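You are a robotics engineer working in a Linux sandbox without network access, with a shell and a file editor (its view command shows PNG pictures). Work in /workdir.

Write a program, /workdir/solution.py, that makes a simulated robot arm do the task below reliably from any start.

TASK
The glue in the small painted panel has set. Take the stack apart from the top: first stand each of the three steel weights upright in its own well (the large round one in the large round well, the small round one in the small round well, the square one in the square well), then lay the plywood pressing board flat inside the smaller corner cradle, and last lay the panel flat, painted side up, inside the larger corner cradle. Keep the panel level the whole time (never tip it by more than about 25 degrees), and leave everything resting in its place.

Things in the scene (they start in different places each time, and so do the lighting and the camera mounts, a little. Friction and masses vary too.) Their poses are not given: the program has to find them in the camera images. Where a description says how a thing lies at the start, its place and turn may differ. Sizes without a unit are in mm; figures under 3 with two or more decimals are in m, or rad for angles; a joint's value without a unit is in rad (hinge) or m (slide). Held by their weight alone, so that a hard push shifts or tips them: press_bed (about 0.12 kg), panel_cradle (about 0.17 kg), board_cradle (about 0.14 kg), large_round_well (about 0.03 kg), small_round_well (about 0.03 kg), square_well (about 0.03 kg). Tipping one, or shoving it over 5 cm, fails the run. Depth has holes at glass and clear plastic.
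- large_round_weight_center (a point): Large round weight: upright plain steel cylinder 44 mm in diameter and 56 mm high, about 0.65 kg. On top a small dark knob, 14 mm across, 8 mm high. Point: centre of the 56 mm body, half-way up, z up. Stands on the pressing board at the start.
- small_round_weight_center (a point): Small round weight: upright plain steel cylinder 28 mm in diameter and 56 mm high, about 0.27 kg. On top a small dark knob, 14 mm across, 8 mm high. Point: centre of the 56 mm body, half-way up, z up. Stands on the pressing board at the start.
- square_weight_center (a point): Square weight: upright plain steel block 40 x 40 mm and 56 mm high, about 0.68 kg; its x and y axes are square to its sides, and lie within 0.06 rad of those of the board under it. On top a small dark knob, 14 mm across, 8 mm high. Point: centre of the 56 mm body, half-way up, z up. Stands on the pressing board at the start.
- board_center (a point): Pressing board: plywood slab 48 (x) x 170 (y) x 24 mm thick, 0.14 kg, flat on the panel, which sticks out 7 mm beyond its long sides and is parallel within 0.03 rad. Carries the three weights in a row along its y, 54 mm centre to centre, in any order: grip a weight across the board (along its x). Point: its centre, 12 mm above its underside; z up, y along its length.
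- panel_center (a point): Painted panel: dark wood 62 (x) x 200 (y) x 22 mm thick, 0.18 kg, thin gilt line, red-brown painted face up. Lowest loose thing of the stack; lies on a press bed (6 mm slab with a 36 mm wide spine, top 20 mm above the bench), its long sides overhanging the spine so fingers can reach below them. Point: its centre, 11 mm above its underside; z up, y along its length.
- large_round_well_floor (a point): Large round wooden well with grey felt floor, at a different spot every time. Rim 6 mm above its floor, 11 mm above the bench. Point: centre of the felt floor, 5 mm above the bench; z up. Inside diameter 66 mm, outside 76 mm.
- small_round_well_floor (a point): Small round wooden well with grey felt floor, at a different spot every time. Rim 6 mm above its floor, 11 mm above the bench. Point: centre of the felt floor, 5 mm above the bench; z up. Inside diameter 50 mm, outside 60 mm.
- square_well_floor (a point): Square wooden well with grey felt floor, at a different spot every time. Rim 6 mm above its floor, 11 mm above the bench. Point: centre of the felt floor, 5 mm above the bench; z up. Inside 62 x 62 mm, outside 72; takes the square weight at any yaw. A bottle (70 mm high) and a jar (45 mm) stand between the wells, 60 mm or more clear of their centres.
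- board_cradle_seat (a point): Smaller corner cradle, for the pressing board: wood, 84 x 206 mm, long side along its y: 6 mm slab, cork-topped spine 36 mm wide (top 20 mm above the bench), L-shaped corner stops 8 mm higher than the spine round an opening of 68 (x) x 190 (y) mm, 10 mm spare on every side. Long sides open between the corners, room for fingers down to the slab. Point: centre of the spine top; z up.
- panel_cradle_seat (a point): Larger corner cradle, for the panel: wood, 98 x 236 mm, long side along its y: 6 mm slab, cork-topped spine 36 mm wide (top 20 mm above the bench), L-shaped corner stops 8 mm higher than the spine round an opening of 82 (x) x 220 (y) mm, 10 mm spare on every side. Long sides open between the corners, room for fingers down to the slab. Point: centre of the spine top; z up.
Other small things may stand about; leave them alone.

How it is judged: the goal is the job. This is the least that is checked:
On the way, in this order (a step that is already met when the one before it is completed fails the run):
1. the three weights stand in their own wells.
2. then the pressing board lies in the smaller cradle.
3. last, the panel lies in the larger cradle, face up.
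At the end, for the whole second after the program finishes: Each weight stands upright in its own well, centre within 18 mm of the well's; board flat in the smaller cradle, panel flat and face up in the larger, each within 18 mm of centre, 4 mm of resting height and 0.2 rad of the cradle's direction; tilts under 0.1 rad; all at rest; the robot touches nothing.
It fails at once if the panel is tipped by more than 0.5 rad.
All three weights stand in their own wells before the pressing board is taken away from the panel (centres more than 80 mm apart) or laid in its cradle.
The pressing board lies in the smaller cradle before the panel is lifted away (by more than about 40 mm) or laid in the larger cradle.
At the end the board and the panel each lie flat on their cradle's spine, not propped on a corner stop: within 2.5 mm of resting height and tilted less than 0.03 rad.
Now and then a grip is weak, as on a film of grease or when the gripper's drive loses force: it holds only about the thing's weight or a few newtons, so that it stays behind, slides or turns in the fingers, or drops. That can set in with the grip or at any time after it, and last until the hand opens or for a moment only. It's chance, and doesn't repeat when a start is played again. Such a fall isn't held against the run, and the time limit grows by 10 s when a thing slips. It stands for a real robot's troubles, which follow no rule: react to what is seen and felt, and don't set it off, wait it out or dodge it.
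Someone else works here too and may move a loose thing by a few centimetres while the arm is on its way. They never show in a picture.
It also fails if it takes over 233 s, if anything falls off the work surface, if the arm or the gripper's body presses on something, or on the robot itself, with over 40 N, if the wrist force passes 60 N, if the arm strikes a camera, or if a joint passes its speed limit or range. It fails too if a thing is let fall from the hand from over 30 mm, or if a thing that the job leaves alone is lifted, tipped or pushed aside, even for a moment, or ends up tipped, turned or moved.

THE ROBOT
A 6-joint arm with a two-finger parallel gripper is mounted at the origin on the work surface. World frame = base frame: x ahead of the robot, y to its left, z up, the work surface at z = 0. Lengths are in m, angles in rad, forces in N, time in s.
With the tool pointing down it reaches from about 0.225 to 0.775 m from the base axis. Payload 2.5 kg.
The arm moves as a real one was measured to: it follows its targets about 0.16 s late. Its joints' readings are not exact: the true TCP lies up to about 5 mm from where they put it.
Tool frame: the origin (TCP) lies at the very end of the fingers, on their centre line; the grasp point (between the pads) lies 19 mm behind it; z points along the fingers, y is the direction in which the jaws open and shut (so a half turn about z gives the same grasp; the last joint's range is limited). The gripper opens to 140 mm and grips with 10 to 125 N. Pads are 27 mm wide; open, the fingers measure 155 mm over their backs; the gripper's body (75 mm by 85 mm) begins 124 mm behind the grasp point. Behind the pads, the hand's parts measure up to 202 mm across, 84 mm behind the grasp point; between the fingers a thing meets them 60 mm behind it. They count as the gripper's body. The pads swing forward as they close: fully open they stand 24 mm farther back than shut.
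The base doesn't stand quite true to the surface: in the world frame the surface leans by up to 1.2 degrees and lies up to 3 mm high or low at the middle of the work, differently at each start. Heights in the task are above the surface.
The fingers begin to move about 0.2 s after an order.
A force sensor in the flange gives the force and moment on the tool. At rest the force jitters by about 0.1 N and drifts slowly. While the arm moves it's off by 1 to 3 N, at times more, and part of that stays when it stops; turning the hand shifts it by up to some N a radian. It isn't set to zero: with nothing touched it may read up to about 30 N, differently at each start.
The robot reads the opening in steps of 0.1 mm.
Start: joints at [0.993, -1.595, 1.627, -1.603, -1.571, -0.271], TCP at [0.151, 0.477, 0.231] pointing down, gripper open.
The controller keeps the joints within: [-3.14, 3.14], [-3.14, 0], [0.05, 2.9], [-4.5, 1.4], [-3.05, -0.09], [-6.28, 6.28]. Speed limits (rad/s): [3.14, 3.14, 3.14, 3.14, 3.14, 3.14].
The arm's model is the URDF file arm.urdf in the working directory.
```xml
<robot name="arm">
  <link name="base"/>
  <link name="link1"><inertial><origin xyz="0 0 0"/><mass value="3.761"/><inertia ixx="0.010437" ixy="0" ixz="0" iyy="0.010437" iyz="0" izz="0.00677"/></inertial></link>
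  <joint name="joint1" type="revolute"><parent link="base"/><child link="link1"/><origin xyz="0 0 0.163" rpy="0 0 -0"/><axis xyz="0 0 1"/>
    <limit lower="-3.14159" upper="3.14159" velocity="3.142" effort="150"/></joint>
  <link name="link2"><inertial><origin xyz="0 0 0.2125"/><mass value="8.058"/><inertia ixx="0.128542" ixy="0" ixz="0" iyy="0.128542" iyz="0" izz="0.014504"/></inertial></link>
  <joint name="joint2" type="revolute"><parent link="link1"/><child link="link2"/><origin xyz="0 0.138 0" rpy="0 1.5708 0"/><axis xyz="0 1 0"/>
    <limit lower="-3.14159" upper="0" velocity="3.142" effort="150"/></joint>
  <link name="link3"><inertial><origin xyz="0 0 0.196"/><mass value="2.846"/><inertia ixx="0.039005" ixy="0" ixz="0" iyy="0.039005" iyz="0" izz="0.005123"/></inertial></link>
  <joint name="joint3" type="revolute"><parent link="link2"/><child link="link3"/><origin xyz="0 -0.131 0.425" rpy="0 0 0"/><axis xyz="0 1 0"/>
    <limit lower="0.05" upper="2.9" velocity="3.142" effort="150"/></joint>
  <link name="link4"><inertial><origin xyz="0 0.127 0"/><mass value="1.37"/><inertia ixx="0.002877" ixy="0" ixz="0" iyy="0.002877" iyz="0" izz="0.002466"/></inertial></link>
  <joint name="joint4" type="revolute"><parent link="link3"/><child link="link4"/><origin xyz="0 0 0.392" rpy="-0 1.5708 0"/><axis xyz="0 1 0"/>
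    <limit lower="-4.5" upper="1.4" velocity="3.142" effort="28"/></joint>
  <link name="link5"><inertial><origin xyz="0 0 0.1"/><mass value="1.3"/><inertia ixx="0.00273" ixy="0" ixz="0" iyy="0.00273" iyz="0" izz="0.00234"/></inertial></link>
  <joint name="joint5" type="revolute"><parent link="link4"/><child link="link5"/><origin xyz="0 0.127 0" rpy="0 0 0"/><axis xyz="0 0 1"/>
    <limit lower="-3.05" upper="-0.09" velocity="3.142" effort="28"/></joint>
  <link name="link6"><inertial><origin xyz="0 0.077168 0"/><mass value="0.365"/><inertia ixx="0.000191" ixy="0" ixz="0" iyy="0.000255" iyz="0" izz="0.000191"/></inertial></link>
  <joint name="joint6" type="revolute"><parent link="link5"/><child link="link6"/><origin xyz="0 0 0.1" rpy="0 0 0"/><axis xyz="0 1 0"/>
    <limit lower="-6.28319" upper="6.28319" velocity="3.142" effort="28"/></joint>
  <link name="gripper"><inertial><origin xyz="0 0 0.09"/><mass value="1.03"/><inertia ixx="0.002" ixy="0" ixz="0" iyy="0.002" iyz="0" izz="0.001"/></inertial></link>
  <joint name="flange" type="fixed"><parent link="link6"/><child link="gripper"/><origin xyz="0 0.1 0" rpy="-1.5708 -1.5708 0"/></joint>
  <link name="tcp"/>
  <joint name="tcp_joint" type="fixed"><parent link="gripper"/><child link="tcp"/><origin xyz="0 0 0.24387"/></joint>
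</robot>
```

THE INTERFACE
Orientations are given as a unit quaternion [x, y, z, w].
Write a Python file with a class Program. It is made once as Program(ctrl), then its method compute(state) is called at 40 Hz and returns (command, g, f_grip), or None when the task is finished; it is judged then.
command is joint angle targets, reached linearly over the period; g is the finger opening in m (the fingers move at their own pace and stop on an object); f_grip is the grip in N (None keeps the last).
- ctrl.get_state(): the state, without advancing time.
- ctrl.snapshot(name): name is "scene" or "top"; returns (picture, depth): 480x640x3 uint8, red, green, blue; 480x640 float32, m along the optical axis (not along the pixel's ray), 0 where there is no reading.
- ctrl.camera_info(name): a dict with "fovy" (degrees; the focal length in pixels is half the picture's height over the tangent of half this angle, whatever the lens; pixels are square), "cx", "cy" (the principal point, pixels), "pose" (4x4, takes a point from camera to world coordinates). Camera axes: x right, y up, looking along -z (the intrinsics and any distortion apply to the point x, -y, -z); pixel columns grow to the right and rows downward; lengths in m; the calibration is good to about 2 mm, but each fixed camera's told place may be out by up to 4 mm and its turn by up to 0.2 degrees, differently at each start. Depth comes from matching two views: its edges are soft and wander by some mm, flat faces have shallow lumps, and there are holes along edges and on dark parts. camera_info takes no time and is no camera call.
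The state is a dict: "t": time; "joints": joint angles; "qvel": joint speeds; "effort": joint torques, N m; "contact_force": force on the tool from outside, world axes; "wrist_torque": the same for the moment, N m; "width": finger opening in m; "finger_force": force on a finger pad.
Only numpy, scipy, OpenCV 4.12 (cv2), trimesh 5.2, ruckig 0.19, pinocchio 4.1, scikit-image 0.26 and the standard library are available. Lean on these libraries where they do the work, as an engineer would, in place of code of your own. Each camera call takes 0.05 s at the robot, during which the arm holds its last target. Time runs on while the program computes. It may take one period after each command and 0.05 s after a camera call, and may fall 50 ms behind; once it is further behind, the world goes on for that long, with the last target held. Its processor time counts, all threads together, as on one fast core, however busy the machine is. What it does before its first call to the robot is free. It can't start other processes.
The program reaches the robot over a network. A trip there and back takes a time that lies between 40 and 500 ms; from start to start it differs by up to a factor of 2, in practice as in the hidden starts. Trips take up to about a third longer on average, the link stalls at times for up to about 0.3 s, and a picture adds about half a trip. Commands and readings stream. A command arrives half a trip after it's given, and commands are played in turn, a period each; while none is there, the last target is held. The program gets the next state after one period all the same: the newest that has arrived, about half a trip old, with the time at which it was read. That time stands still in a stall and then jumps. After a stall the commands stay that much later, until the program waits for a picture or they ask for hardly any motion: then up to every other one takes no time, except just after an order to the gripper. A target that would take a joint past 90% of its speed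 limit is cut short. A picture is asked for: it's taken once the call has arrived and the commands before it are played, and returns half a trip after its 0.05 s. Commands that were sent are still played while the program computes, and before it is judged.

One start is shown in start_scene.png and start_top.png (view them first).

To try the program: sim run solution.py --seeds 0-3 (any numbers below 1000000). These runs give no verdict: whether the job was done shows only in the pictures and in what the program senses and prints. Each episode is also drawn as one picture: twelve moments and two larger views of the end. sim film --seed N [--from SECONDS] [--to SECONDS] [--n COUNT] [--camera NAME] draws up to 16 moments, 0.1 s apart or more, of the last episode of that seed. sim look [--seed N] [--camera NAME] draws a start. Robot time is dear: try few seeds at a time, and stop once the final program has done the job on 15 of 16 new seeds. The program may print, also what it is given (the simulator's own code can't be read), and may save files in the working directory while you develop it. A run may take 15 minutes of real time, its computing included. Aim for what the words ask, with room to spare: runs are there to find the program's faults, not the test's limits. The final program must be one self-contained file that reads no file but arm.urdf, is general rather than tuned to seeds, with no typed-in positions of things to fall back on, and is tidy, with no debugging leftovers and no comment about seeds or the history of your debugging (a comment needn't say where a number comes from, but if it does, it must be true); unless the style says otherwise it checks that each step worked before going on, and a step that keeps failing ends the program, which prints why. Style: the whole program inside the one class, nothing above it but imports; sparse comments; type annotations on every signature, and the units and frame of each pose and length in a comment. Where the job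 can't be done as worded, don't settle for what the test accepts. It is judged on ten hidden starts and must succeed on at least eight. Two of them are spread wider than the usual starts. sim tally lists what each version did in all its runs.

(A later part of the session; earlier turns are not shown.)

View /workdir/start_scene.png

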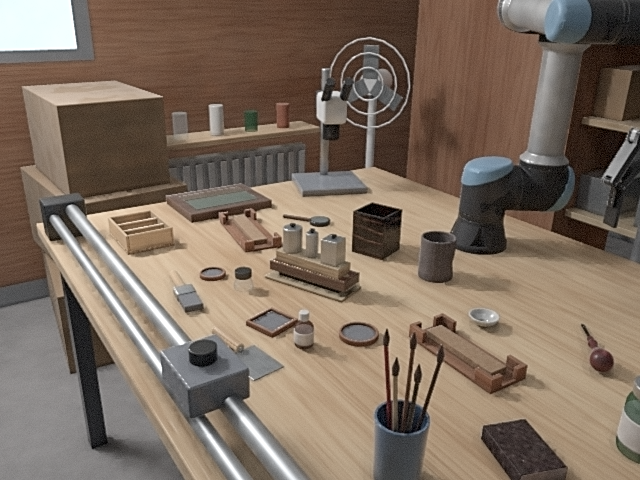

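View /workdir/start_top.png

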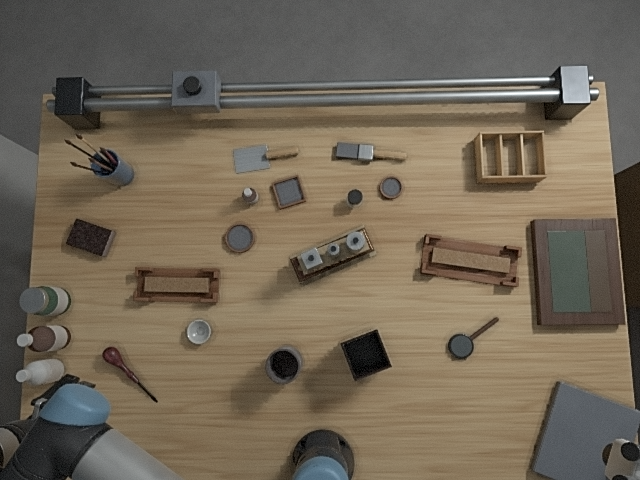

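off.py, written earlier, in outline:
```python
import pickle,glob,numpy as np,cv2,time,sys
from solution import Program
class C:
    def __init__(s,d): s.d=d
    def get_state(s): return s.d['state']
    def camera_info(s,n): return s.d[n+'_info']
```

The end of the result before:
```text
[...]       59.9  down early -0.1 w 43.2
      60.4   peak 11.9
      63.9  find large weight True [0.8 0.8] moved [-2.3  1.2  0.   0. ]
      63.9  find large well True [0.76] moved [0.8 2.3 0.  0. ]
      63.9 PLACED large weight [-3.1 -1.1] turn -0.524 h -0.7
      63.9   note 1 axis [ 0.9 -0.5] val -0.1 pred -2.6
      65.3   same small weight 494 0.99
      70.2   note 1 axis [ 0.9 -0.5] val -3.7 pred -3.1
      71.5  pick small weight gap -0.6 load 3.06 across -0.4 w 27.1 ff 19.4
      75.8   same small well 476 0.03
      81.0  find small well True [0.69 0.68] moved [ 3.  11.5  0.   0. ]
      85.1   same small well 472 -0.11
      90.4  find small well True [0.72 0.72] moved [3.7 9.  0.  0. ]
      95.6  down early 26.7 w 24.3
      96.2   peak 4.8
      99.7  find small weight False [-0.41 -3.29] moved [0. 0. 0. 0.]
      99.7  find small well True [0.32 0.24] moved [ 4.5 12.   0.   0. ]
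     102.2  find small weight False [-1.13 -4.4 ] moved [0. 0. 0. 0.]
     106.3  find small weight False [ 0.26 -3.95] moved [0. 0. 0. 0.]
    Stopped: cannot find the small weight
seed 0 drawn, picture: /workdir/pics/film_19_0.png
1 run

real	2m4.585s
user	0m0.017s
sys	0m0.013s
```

View /workdir/pics/film_19_0.png

```bash
cd /workdir; cat > rep.py <<'E'
from off import *
d=pickle.load(open(f'data/r_{sys.argv[1]}.pkl','rb'));p=Program(C(d));looks=[];first=True
for e in d['ev']:
    if e[0]=='look':
        if first: p.joints=e[4];p.digest(e[2],e[3],True);first=False
        looks.append([e,{}])
    if e[0]=='found': looks[-1][1][e[2]]=e[3]
ims=[]
for e,ps in looks:
    p.poses=ps;im=draw(p,e[2],ps,2)[120*2:400*2,90*2:550*2].copy();cv2.putText(im,'%.1f'%e[1],(5,25),0,1,(0,0,255),2);ims.append(im)
if len(sys.argv)>2: ims=[ims[int(k)] for k in sys.argv[2].split(',')]
while len(ims)%2: ims.append(ims[0]*0)
cv2.imwrite('m.png',np.vstack([np.hstack(ims[i:i+2]) for i in range(0,len(ims),2)]))
ims=[]
for e in d['ev']:
    if e[0]=='same':
        m=e[5];v,u=[int(np.clip(x.mean(),50,k-50)) for x,k in zip(np.nonzero(m),m.shape)] if m.any() else (240,320);b=e[4].copy();b[m^cv2.erode(m.astype(np.uint8),np.ones((3,3)))>0]=(0,255,0)
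        im=cv2.resize(np.vstack([x[v-50:v+50,u-50:u+50,::-1] for x in(e[3],b)]),None,fx=3,fy=3);cv2.putText(im,'%.0f %.2f'%(e[1],e[6]),(5,25),0,1,(0,0,255),2);ims.append(im)
while len(ims)%6: ims.append(ims[0]*0)
cv2.imwrite('z.png',np.vstack([np.hstack(ims[i:i+6]) for i in range(0,len(ims),6)]))
E
cat > sig.py <<'E'
from off import *
d=pickle.load(open(f'data/r_{sys.argv[1]}.pkl','rb'));p=Program(C(d))
for s,h,g,F in [l for l in d['log'] if float(sys.argv[2])<l[0]['t']<float(sys.argv[3])][::int(sys.argv[4])]:
    print('%.2f'%s['t'],(p.forward(s['joints']).translation*1e3).round(1),'cmd z %.1f g %.1f w %.1f ff %.1f'%(h[2]*1e3,g*1e3,s['width']*1e3,s['finger_force']),s['contact_force'].round(1),s['wrist_torque'].round(2))
E
python rep.py 3298854; python sig.py 3298854 6 19 8;  python sig.py 3298854 70 97 12
```

View /workdir/m.png

View /workdir/z.png

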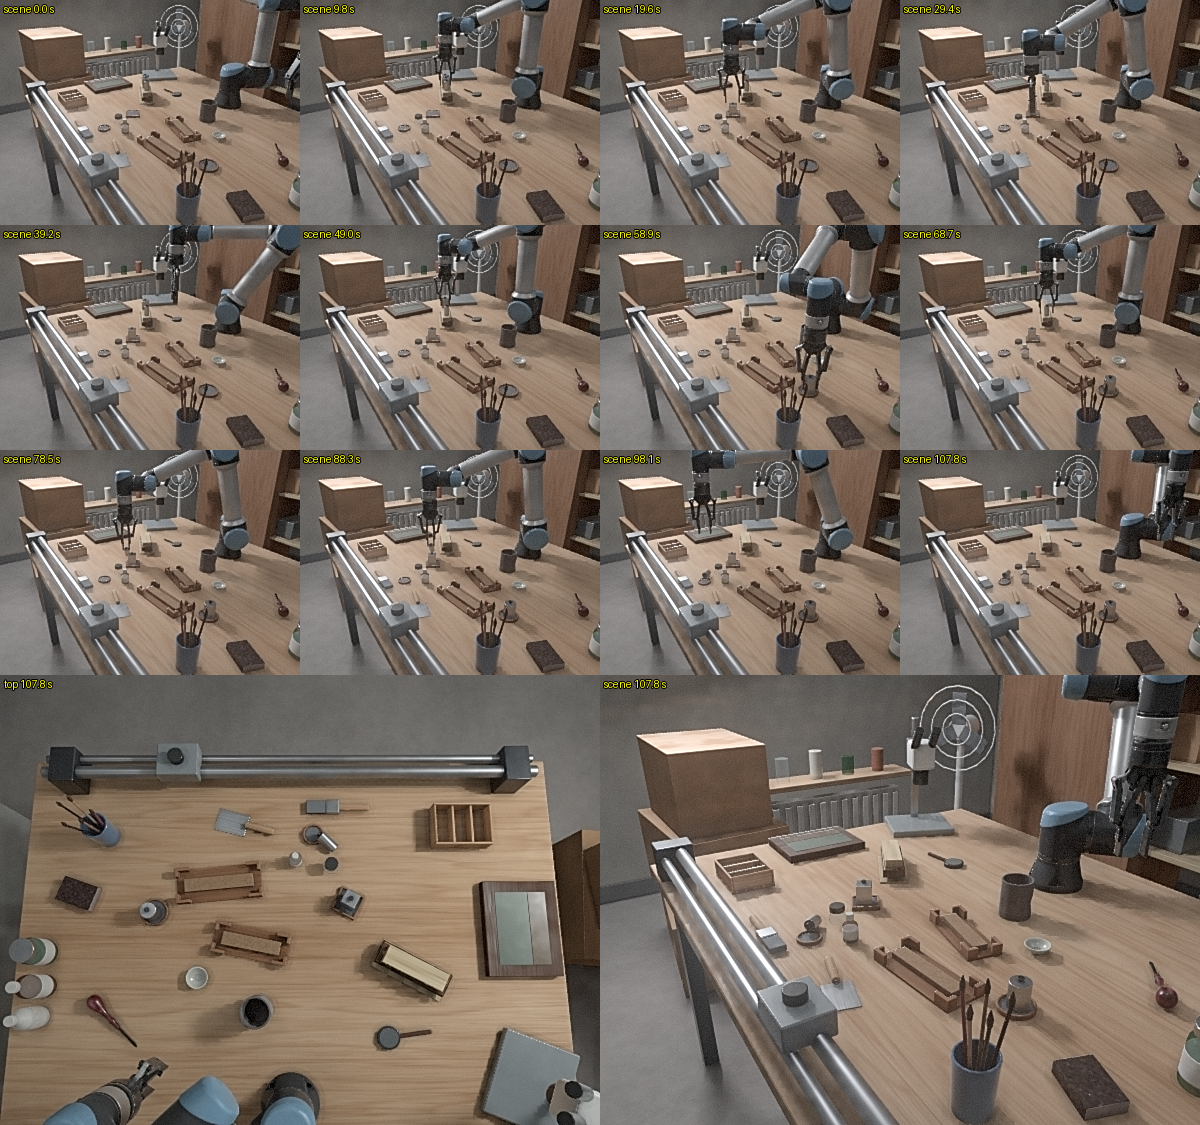

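```text
6.10 [ 346.2 -326.1  154.4] cmd z 157.0 g 80.0 w 79.9 ff 0.0 [  5.    7.9 -12.4] [ 0.13 -0.24 -0.09]
6.27 [ 346.2 -326.1  154.2] cmd z 157.0 g 80.0 w 79.9 ff 0.0 [  5.    7.3 -12.5] [ 0.14 -0.24 -0.09]
6.51 [ 346.2 -326.1  154.1] cmd z 153.7 g 80.0 w 79.9 ff 0.0 [  4.9   7.5 -12.4] [ 0.14 -0.25 -0.09]
6.70 [ 346.2 -326.1  154. ] cmd z 140.0 g 80.0 w 79.9 ff 0.0 [  5.2   7.7 -12.4] [ 0.14 -0.25 -0.08]
6.91 [ 346.2 -326.1  149.7] cmd z 124.0 g 80.0 w 79.9 ff 0.0 [  4.5   7.7 -11.4] [ 0.13 -0.23 -0.1 ]
7.09 [ 346.2 -326.   138. ] cmd z 108.0 g 80.0 w 79.9 ff 0.0 [  4.5   7.8 -11.8] [ 0.13 -0.22 -0.09]
7.30 [ 346.2 -325.8  121.6] cmd z 92.1 g 80.0 w 79.9 ff 0.0 [  5.    6.9 -12.5] [ 0.11 -0.24 -0.08]
7.48 [ 346.2 -325.6  107. ] cmd z 82.0 g 80.0 w 79.9 ff 0.0 [  5.3   7.6 -12.6] [ 0.11 -0.25 -0.09]
7.66 [ 346.2 -325.4   94.6] cmd z 81.1 g 80.0 w 79.9 ff 0.0 [  4.9   7.4 -12.3] [ 0.12 -0.24 -0.08]
7.90 [ 346.2 -325.2   80.9] cmd z 81.1 g 80.0 w 79.9 ff 0.0 [  5.1   7.7 -12.3] [ 0.13 -0.25 -0.09]
8.11 [ 346.2 -325.2   78.4] cmd z 81.1 g 80.0 w 79.9 ff 0.0 [  5.3   7.4 -12.2] [ 0.14 -0.24 -0.08]
8.31 [ 346.2 -325.2   78.2] cmd z 81.1 g 80.0 w 79.9 ff 0.0 [  4.9   7.4 -12. ] [ 0.14 -0.24 -0.09]
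8.51 [ 346.2 -325.2   78.2] cmd z 81.1 g 74.0 w 79.9 ff 0.0 [  5.    7.5 -12.2] [ 0.13 -0.25 -0.1 ]
8.69 [ 346.2 -325.2   78.2] cmd z 81.1 g 68.0 w 79.9 ff 0.0 [  5.    7.5 -12. ] [ 0.12 -0.24 -0.08]
8.91 [ 346.2 -325.2   78.2] cmd z 81.1 g 62.0 w 77.1 ff 0.0 [  5.    7.3 -12. ] [ 0.14 -0.25 -0.08]
9.07 [ 346.2 -325.2   78.2] cmd z 81.1 g 56.0 w 72.3 ff 0.0 [  5.    7.3 -12.2] [ 0.12 -0.24 -0.07]
9.28 [ 346.2 -325.2   78.2] cmd z 81.1 g 50.0 w 65.8 ff 0.0 [  5.    7.4 -12. ] [ 0.13 -0.25 -0.09]
9.45 [ 346.2 -325.2   78.2] cmd z 81.1 g 44.0 w 60.7 ff 0.0 [  5.    7.4 -12.2] [ 0.12 -0.23 -0.08]
9.71 [ 346.2 -325.2   78.2] cmd z 81.1 g 38.0 w 53.1 ff 0.0 [  5.1   7.4 -12.1] [ 0.13 -0.24 -0.08]
9.88 [ 346.2 -325.2   78.2] cmd z 81.1 g 32.0 w 47.8 ff 0.0 [  5.    7.2 -12.2] [ 0.13 -0.23 -0.09]
10.10 [ 346.  -325.2   78.3] cmd z 81.1 g 28.0 w 41.4 ff 0.9 [  2.5   8.  -10.5] [ 0.36  0.49 -0.08]
10.31 [ 346.1 -325.2   78.3] cmd z 81.1 g 28.0 w 39.6 ff 21.5 [ 3.1  8.2 -9.3] [ 0.51  0.44 -0.08]
10.50 [ 346.1 -325.2   78.3] cmd z 82.1 g 28.0 w 39.6 ff 21.5 [ 3.2  8.4 -9. ] [ 0.51  0.45 -0.1 ]
10.71 [ 346.1 -325.2   78.3] cmd z 88.8 g 28.0 w 39.6 ff 21.6 [  3.4   8.  -10.1] [ 0.38  0.31 -0.1 ]
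10.90 [ 346.  -325.1   78.7] cmd z 93.0 g 28.0 w 39.4 ff 21.7 [  4.6   7.6 -14.2] [ 0.16 -0.03 -0.09]
11.05 [ 346. -325.   82.] cmd z 93.1 g 28.0 w 39.4 ff 21.7 [  4.7   7.8 -14.8] [ 0.22 -0.03 -0.09]
11.28 [ 346.  -324.9   88.3] cmd z 93.1 g 28.0 w 39.3 ff 24.4 [  4.5   7.2 -20.4] [ 0.13 -0.25 -0.08]
11.49 [ 345.9 -324.9   89.5] cmd z 93.1 g 28.0 w 39.3 ff 24.4 [  4.5   7.4 -20.6] [ 0.13 -0.24 -0.08]
11.71 [ 345.9 -324.9   89.6] cmd z 93.3 g 28.0 w 39.3 ff 24.4 [  4.6   7.5 -20.5] [ 0.13 -0.25 -0.09]
11.88 [ 345.9 -324.9   89.6] cmd z 105.7 g 28.0 w 39.3 ff 24.4 [  4.6   7.5 -20.6] [ 0.14 -0.25 -0.08]
12.11 [ 345.9 -324.8   90.5] cmd z 137.7 g 28.0 w 39.3 ff 24.4 [  5.    7.4 -21.1] [ 0.13 -0.25 -0.09]
12.27 [ 345.8 -324.8   99.6] cmd z 167.0 g 28.0 w 39.3 ff 24.4 [  4.3   7.7 -21.4] [ 0.13 -0.26 -0.09]
12.51 [ 346.1 -325.7  133.1] cmd z 168.6 g 28.0 w 39.3 ff 24.4 [  4.7   8.4 -20.7] [ 0.13 -0.25 -0.08]
12.70 [ 350.4 -327.2  159.3] cmd z 155.6 g 28.0 w 39.3 ff 24.4 [  3.8   7.4 -18.9] [ 0.2  -0.05 -0.09]
12.87 [ 366.  -332.5  165.3] cmd z 134.2 g 28.0 w 39.3 ff 24.4 [  4.2   7.4 -19. ] [ 0.16 -0.23 -0.09]
13.09 [ 393.7 -343.5  155. ] cmd z 110.2 g 28.0 w 39.3 ff 24.4 [  4.9   7.7 -19.6] [ 0.13 -0.26 -0.09]
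13.30 [ 419.4 -352.1  134.7] cmd z 86.1 g 28.0 w 39.3 ff 24.4 [  5.3   6.8 -20.1] [ 0.04 -0.26 -0.08]
13.51 [ 443.8 -351.9  110.1] cmd z 62.9 g 28.0 w 39.3 ff 24.4 [  4.8   7.4 -19.8] [ 0.03 -0.28 -0.09]
13.71 [ 464.7 -341.6   86.1] cmd z 51.8 g 28.0 w 39.3 ff 24.4 [  4.9   6.7 -20. ] [ 0.03 -0.32 -0.1 ]
13.90 [ 480.8 -325.    64. ] cmd z 51.6 g 28.0 w 39.3 ff 24.4 [  4.4   6.3 -20.2] [ 0.03 -0.32 -0.08]
14.10 [ 491.2 -299.2   50.6] cmd z 54.5 g 28.0 w 39.3 ff 24.4 [  5.2   6.9 -19.7] [ 0.04 -0.36 -0.08]
14.31 [ 494.4 -265.5   49. ] cmd z 55.4 g 28.0 w 39.3 ff 24.4 [  5.1   7.5 -20. ] [ 0.11 -0.3  -0.09]
14.51 [ 494.9 -232.7   51.6] cmd z 56.0 g 28.0 w 39.3 ff 24.4 [  5.    7.  -19.1] [ 0.1  -0.25 -0.09]
14.69 [ 498.1 -202.5   53.3] cmd z 56.3 g 28.0 w 39.3 ff 24.4 [  4.5   7.1 -20.2] [ 0.17 -0.14 -0.09]
14.91 [ 512.4 -172.1   54.3] cmd z 56.3 g 28.0 w 39.3 ff 24.4 [  4.7   7.3 -20.6] [ 0.29 -0.32 -0.08]
15.08 [ 522.3 -159.6   54.8] cmd z 56.3 g 28.0 w 39.3 ff 24.4 [  5.2   8.1 -19.8] [ 0.27 -0.41 -0.08]
15.28 [ 524.7 -156.9   54.9] cmd z 56.3 g 28.0 w 39.3 ff 24.4 [  5.2   7.  -19.9] [ 0.14 -0.28 -0.08]
15.87 [ 524.9 -156.7   54.9] cmd z 56.3 g 28.0 w 39.3 ff 24.4 [  4.9   6.9 -20. ] [ 0.1  -0.27 -0.08]
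16.02 [ 524.9 -156.7   54.9] cmd z 56.3 g 28.0 w 39.3 ff 24.4 [  5.1   6.6 -20. ] [ 0.11 -0.26 -0.07]
16.26 [ 524.9 -156.7   54.9] cmd z 49.6 g 28.0 w 39.3 ff 24.4 [  5.    6.9 -20. ] [ 0.11 -0.26 -0.07]
16.40 [ 524.9 -156.7   54.9] cmd z 45.1 g 28.0 w 39.3 ff 24.4 [  4.8   6.7 -20. ] [ 0.11 -0.26 -0.08]
16.65 [ 524.9 -156.6   49.3] cmd z 42.4 g 28.0 w 39.3 ff 24.4 [  5.    7.6 -20. ] [ 0.15 -0.25 -0.09]
16.84 [ 524.8 -156.5   44.4] cmd z 38.4 g 28.0 w 39.3 ff 24.4 [  5.6   7.4 -20. ] [ 0.13 -0.28 -0.09]
17.07 [ 524.9 -156.5   41.3] cmd z 34.4 g 28.0 w 39.3 ff 24.4 [  5.4   7.1 -19.4] [ 0.13 -0.28 -0.09]
17.23 [ 524.9 -156.5   38. ] cmd z 30.4 g 28.0 w 39.3 ff 24.4 [  5.2   6.9 -19.5] [ 0.12 -0.28 -0.09]
17.47 [ 524.9 -156.4   33.7] cmd z 26.4 g 28.0 w 39.3 ff 24.4 [  5.2   6.5 -19.9] [ 0.11 -0.27 -0.08]
17.67 [ 524.9 -156.4   29.9] cmd z 24.1 g 28.0 w 39.3 ff 24.4 [  4.7   7.1 -19.9] [ 0.12 -0.27 -0.09]
17.87 [ 524.9 -156.3   25.9] cmd z 23.9 g 28.0 w 39.3 ff 24.4 [  5.2   7.5 -19.8] [ 0.14 -0.27 -0.09]
18.06 [ 526.  -157.    24.9] cmd z 25.9 g 60.0 w 39.3 ff 27.2 [0.7 9.6 9.1] [ 1.03  1.29 -0.09]
18.23 [ 526.3 -157.1   24.9] cmd z 25.9 g 60.0 w 39.3 ff 27.7 [-0.1  9.7 13.6] [ 1.26  1.66 -0.09]
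18.38 [ 526.2 -157.    25.1] cmd z 25.9 g 60.0 w 39.3 ff 25.5 [ 7.2  6.4 -8.4] [-0.18 -0.95 -0.08]
18.66 [ 525.4 -156.6   25.1] cmd z 27.2 g 60.0 w 60.0 ff 0.0 [  5.6   7.2 -12.5] [ 0.12 -0.25 -0.08]
18.87 [ 525.4 -156.6   25.1] cmd z 58.3 g 60.0 w 60.0 ff 0.0 [  5.6   7.2 -12.1] [ 0.12 -0.26 -0.1 ]
70.03 [ 366.  -279.8   79.6] cmd z 81.8 g 16.0 w 27.1 ff 21.4 [  4.6   7.8 -10.2] [ 0.29 -0.06 -0.08]
70.38 [ 366.  -279.8   79.6] cmd z 83.3 g 16.0 w 27.1 ff 21.4 [  4.3   7.8 -10.1] [ 0.29 -0.06 -0.1 ]
70.64 [ 366.  -279.8   79.6] cmd z 93.0 g 16.0 w 27.1 ff 21.4 [  4.7   7.3 -12. ] [ 0.12 -0.17 -0.1 ]
70.97 [ 365.9 -279.7   86.2] cmd z 93.8 g 16.0 w 27.1 ff 21.5 [  4.6   7.8 -15.5] [ 0.12 -0.25 -0.09]
71.28 [ 365.9 -279.8   91.1] cmd z 93.8 g 16.0 w 27.1 ff 21.5 [  4.8   7.6 -15.2] [ 0.12 -0.25 -0.09]
71.56 [ 366.  -279.8   91.4] cmd z 94.4 g 16.0 w 27.0 ff 16.6 [  4.8   7.7 -14. ] [ 0.17 -0.26 -0.09]
71.84 [ 366.  -279.8   91.4] cmd z 120.7 g 16.0 w 27.0 ff 16.5 [  5.    7.3 -14.3] [ 0.11 -0.3  -0.07]
72.16 [ 366.9 -279.   107. ] cmd z 118.3 g 16.0 w 27.0 ff 12.6 [  4.1   7.3 -14.2] [ 0.09 -0.08 -0.09]
72.33 [ 375.2 -271.5  120.2] cmd z 98.6 g 16.0 w 25.9 ff 15.5 [  4.3   6.5 -12.7] [-0.04 -0.07 -0.09]
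72.78 [ 409.6 -237.9  112.1] cmd z 63.5 g 16.0 w 24.7 ff 21.2 [  4.2   6.3 -11.1] [-0.13  0.15 -0.09]
73.06 [ 439.4 -218.6   89.7] cmd z 49.8 g 16.0 w 24.3 ff 21.1 [  4.8   7.3 -15.1] [ 0.24 -0.2  -0.08]
73.36 [ 473.4 -224.1   57.3] cmd z 51.3 g 16.0 w 24.3 ff 24.0 [  4.4   7.3 -15.6] [ 0.22 -0.25 -0.09]
73.67 [ 516.1 -245.9   48.5] cmd z 50.3 g 16.0 w 24.3 ff 21.7 [  4.    7.4 -12.2] [ 0.09 -0.01 -0.1 ]
73.93 [ 560.3 -250.5   49.3] cmd z 50.8 g 16.0 w 24.3 ff 22.0 [  4.9   7.3 -13. ] [ 0.11 -0.08 -0.08]
74.28 [ 615.1 -238.8   48.5] cmd z 51.3 g 16.0 w 24.3 ff 21.5 [  4.4   6.7 -13.3] [-0.03 -0.14 -0.08]
74.58 [ 653.8 -206.8   49.5] cmd z 55.5 g 16.0 w 24.3 ff 21.7 [  4.7   7.  -12.2] [ 0.   -0.15 -0.08]
74.88 [ 688.5 -171.2   50.9] cmd z 57.1 g 16.0 w 24.3 ff 22.1 [  4.9   7.  -13.9] [ 0.01 -0.2  -0.09]
75.16 [ 710.2 -131.2   55.2] cmd z 57.1 g 16.0 w 24.3 ff 23.9 [  5.4   7.4 -15.2] [ 0.16 -0.4  -0.08]
75.44 [ 710.7 -100.7   56.7] cmd z 57.1 g 16.0 w 24.3 ff 23.9 [  5.3   7.7 -14.9] [ 0.24 -0.26 -0.09]
76.14 [710.2 -97.5  56.7] cmd z 57.1 g 16.0 w 24.3 ff 23.8 [  5.4   6.8 -14.6] [ 0.11 -0.29 -0.09]
76.44 [710.2 -97.5  56.7] cmd z 56.9 g 16.0 w 24.3 ff 23.8 [  5.3   6.8 -14.7] [ 0.12 -0.29 -0.08]
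76.76 [ 711.6 -105.6   56.7] cmd z 52.7 g 16.0 w 24.3 ff 23.9 [  5.5   6.9 -15. ] [ 0.11 -0.31 -0.09]
77.03 [ 708.6 -138.3   54.5] cmd z 51.0 g 16.0 w 24.3 ff 24.0 [  6.2   8.  -14.8] [ 0.23 -0.41 -0.1 ]
77.33 [ 682.5 -177.6   50.6] cmd z 50.3 g 16.0 w 24.3 ff 22.6 [  5.8   7.7 -11.2] [ 0.26 -0.44 -0.09]
77.64 [ 644.9 -215.8   49.5] cmd z 50.9 g 16.0 w 24.3 ff 22.2 [  5.7   8.1 -11.5] [ 0.22 -0.4  -0.09]
77.96 [ 602.7 -244.7   48.7] cmd z 51.9 g 16.0 w 24.3 ff 22.0 [  6.5   7.1 -11.6] [ 0.04 -0.5  -0.09]
78.21 [ 561.6 -250.5   49.4] cmd z 78.8 g 16.0 w 24.3 ff 22.4 [  6.    7.  -12.5] [ 0.06 -0.47 -0.07]
78.48 [ 517.9 -247.    55. ] cmd z 114.9 g 16.0 w 24.3 ff 24.2 [  5.3   6.3 -15.9] [ 0.18 -0.29 -0.08]
78.86 [ 478.9 -224.    95.4] cmd z 150.8 g 16.0 w 24.3 ff 23.9 [  5.3   6.9 -15.4] [ 0.12 -0.28 -0.09]
79.16 [ 457.  -198.1  130.8] cmd z 169.8 g 16.0 w 24.3 ff 23.9 [  4.4   8.4 -13.9] [ 0.3  -0.17 -0.09]
79.38 [ 452.9 -190.   139.9] cmd z 170.0 g 16.0 w 24.3 ff 23.8 [  5.6   5.7 -16.2] [-0.   -0.24 -0.09]
79.73 [ 467.3 -165.2  166.6] cmd z 170.0 g 16.0 w 24.3 ff 23.9 [  5.2   7.5 -14.4] [ 0.22 -0.35 -0.08]
80.06 [ 473.6 -161.7  168.9] cmd z 170.0 g 16.0 w 24.3 ff 23.9 [  4.9   7.2 -15.2] [ 0.14 -0.27 -0.09]
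81.16 [ 473.7 -161.7  169. ] cmd z 166.7 g 16.0 w 24.3 ff 23.9 [  5.    7.1 -15.2] [ 0.15 -0.28 -0.1 ]
81.46 [ 473.7 -161.7  168.5] cmd z 126.3 g 16.0 w 24.3 ff 23.9 [  4.6   6.9 -14.7] [ 0.15 -0.28 -0.08]
81.67 [ 474.  -161.7  156. ] cmd z 94.7 g 16.0 w 24.3 ff 23.8 [  4.4   7.1 -13.3] [ 0.15 -0.28 -0.09]
82.07 [ 464.7 -165.3  109.5] cmd z 60.2 g 16.0 w 24.3 ff 23.9 [  5.6   7.2 -15. ] [ 0.24 -0.35 -0.1 ]
82.34 [ 454.3 -187.8   81.4] cmd z 49.8 g 16.0 w 24.3 ff 23.8 [  4.5   7.8 -14.4] [ 0.17 -0.15 -0.09]
82.67 [ 477.6 -221.8   51.3] cmd z 51.1 g 16.0 w 24.3 ff 23.4 [  5.    7.6 -14.1] [ 0.15 -0.14 -0.09]
82.97 [ 519.  -246.5   48.4] cmd z 50.5 g 16.0 w 24.3 ff 21.6 [  4.1   7.3 -13.2] [ 0.07 -0.02 -0.09]
83.23 [ 561.9 -250.5   49.3] cmd z 51.0 g 16.0 w 24.3 ff 22.0 [  5.3   6.7 -13.6] [ 0.1  -0.09 -0.1 ]
83.55 [ 612.9 -240.    48.5] cmd z 52.1 g 16.0 w 24.3 ff 21.5 [  5.    7.2 -12.9] [-0.03 -0.14 -0.09]
83.84 [ 650.8 -209.7   50.2] cmd z 53.0 g 16.0 w 24.3 ff 22.1 [  5.    6.5 -13.3] [ 0.02 -0.17 -0.09]
84.17 [ 689.2 -170.4   51. ] cmd z 54.5 g 16.0 w 24.3 ff 22.2 [  5.4   6.6 -13.6] [ 0.01 -0.24 -0.09]
84.47 [ 711.7 -127.    53.4] cmd z 54.5 g 16.0 w 24.3 ff 23.1 [  5.    6.4 -13.8] [ 0.06 -0.34 -0.08]
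84.78 [713.5 -89.9  54.4] cmd z 54.5 g 16.0 w 24.3 ff 23.4 [  4.9   7.7 -14.6] [ 0.2  -0.26 -0.09]
85.06 [713.3 -86.2  54.4] cmd z 54.5 g 16.0 w 24.3 ff 23.4 [  5.2   6.3 -14.2] [ 0.06 -0.28 -0.08]
85.77 [713.3 -86.1  54.4] cmd z 54.5 g 16.0 w 24.3 ff 23.4 [  5.3   6.5 -14.6] [ 0.04 -0.29 -0.08]
86.07 [713.7 -91.9  54.4] cmd z 52.8 g 16.0 w 24.3 ff 23.6 [  5.9   9.2 -13.8] [ 0.4  -0.27 -0.1 ]
86.14 [714.  -98.8  54.3] cmd z 52.1 g 16.0 w 24.3 ff 23.6 [  5.6   8.9 -14.7] [ 0.37 -0.28 -0.11]
86.67 [ 706.  -147.1   52.3] cmd z 50.9 g 16.0 w 24.3 ff 23.1 [  6.3   8.9 -12. ] [ 0.44 -0.49 -0.1 ]
86.93 [ 681.2 -179.    51.1] cmd z 50.5 g 16.0 w 24.3 ff 22.7 [  6.2   7.5 -11.2] [ 0.26 -0.4  -0.1 ]
87.26 [ 642.6 -217.9   49.8] cmd z 51.1 g 16.0 w 24.3 ff 22.5 [  6.2   8.8 -11. ] [ 0.26 -0.43 -0.1 ]
87.56 [ 601.3 -245.1   48.8] cmd z 68.0 g 16.0 w 24.3 ff 22.0 [  6.3   6.6 -11.8] [ 0.03 -0.51 -0.08]
87.80 [ 561.5 -250.5   49.4] cmd z 103.9 g 16.0 w 24.3 ff 22.4 [  6.3   7.  -13.2] [ 0.06 -0.47 -0.08]
88.17 [ 505.4 -242.9   63.7] cmd z 140.0 g 16.0 w 24.3 ff 23.7 [  6.1   7.  -16.2] [ 0.12 -0.23 -0.1 ]
88.43 [ 480.3 -225.3   93.5] cmd z 168.1 g 16.0 w 24.3 ff 23.9 [  5.4   7.5 -15.2] [ 0.15 -0.27 -0.09]
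88.75 [ 456.6 -196.9  131.8] cmd z 170.0 g 16.0 w 24.3 ff 23.8 [  4.6   6.7 -15. ] [ 0.11 -0.2  -0.09]
89.07 [ 463.2 -168.3  163.8] cmd z 170.0 g 16.0 w 24.3 ff 23.9 [  5.    7.1 -14.6] [ 0.22 -0.3  -0.09]
89.34 [ 473.1 -162.   168.8] cmd z 170.0 g 16.0 w 24.3 ff 23.9 [  5.4   7.4 -15. ] [ 0.16 -0.31 -0.09]
90.44 [ 473.7 -161.7  169. ] cmd z 169.8 g 16.0 w 24.3 ff 23.9 [  4.9   7.7 -15.2] [ 0.14 -0.28 -0.09]
90.74 [ 473.7 -161.7  168.9] cmd z 142.3 g 16.0 w 24.3 ff 23.9 [  5.1   7.3 -15.4] [ 0.15 -0.28 -0.09]
90.97 [ 473.9 -161.7  161.9] cmd z 104.4 g 16.0 w 24.3 ff 23.8 [  5.4   6.6 -14. ] [ 0.12 -0.27 -0.09]
91.33 [ 470.5 -161.9  119.6] cmd z 71.1 g 16.0 w 24.3 ff 23.9 [  5.1   7.5 -15.5] [ 0.15 -0.24 -0.1 ]
91.60 [ 457.6 -172.    99.5] cmd z 50.1 g 16.0 w 24.3 ff 23.9 [  4.8   7.4 -14.7] [ 0.23 -0.2  -0.09]
91.94 [ 460.  -201.8   65.4] cmd z 50.4 g 16.0 w 24.3 ff 23.8 [  5.1   7.6 -15.1] [ 0.17 -0.2  -0.09]
92.13 [ 476.7 -220.9   51.6] cmd z 50.9 g 16.0 w 24.3 ff 23.6 [  4.4   7.5 -13.5] [ 0.18 -0.17 -0.09]
92.41 [ 513.8 -244.9   48.3] cmd z 50.6 g 16.0 w 24.3 ff 21.6 [  3.7   7.2 -13.5] [ 0.06 -0.01 -0.1 ]
92.84 [ 579.8 -249.7   49. ] cmd z 50.7 g 16.0 w 24.3 ff 21.8 [  4.9   6.8 -12.9] [ 0.06 -0.08 -0.1 ]
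93.14 [ 624.6 -232.6   48.8] cmd z 50.2 g 16.0 w 24.3 ff 21.6 [  5.2   6.5 -13. ] [-0.03 -0.15 -0.08]
93.45 [ 663.2 -197.6   49.3] cmd z 54.6 g 16.0 w 24.3 ff 21.6 [  4.7   7.1 -13.3] [-0.   -0.14 -0.08]
93.75 [ 697.2 -160.4   49.7] cmd z 54.6 g 16.0 w 24.3 ff 21.5 [  5.8   6.8 -12.6] [-0.04 -0.23 -0.08]
94.03 [ 713.5 -117.5   53.7] cmd z 54.6 g 16.0 w 24.3 ff 23.2 [  5.    7.1 -13.9] [ 0.09 -0.31 -0.08]
94.32 [716.6 -82.   54.6] cmd z 54.6 g 16.0 w 24.3 ff 23.5 [  5.5   7.9 -14.1] [ 0.24 -0.29 -0.09]
94.63 [717.  -77.2  54.6] cmd z 54.6 g 16.0 w 24.3 ff 23.4 [  5.1   7.  -14.7] [ 0.09 -0.26 -0.08]
94.95 [717.  -77.1  54.6] cmd z 50.9 g 16.0 w 24.3 ff 23.4 [  5.    7.  -14.4] [ 0.09 -0.27 -0.08]
95.22 [717.1 -77.1  54.1] cmd z 45.0 g 16.0 w 24.3 ff 23.5 [  5.3   7.5 -13.4] [ 0.21 -0.31 -0.08]
95.55 [717.3 -76.9  46.5] cmd z 45.9 g 16.0 w 24.3 ff 21.0 [  5.6   8.1 -10.1] [ 0.32 -0.36 -0.1 ]
95.83 [717.2 -76.9  42.9] cmd z 47.5 g 48.0 w 24.1 ff 20.9 [  5.7   7.6 -11.8] [ 0.2  -0.39 -0.09]
96.15 [717.1 -77.   47.4] cmd z 47.5 g 48.0 w 30.0 ff 0.0 [  4.6   7.3 -12.7] [ 0.12 -0.24 -0.08]
96.42 [717.1 -77.   47.7] cmd z 75.0 g 48.0 w 48.0 ff 0.0 [  5.    6.9 -13.1] [ 0.11 -0.24 -0.08]
96.75 [716.8 -77.   54.6] cmd z 97.7 g 48.0 w 48.0 ff 0.0 [  5.    7.5 -13.5] [ 0.12 -0.26 -0.09]
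```

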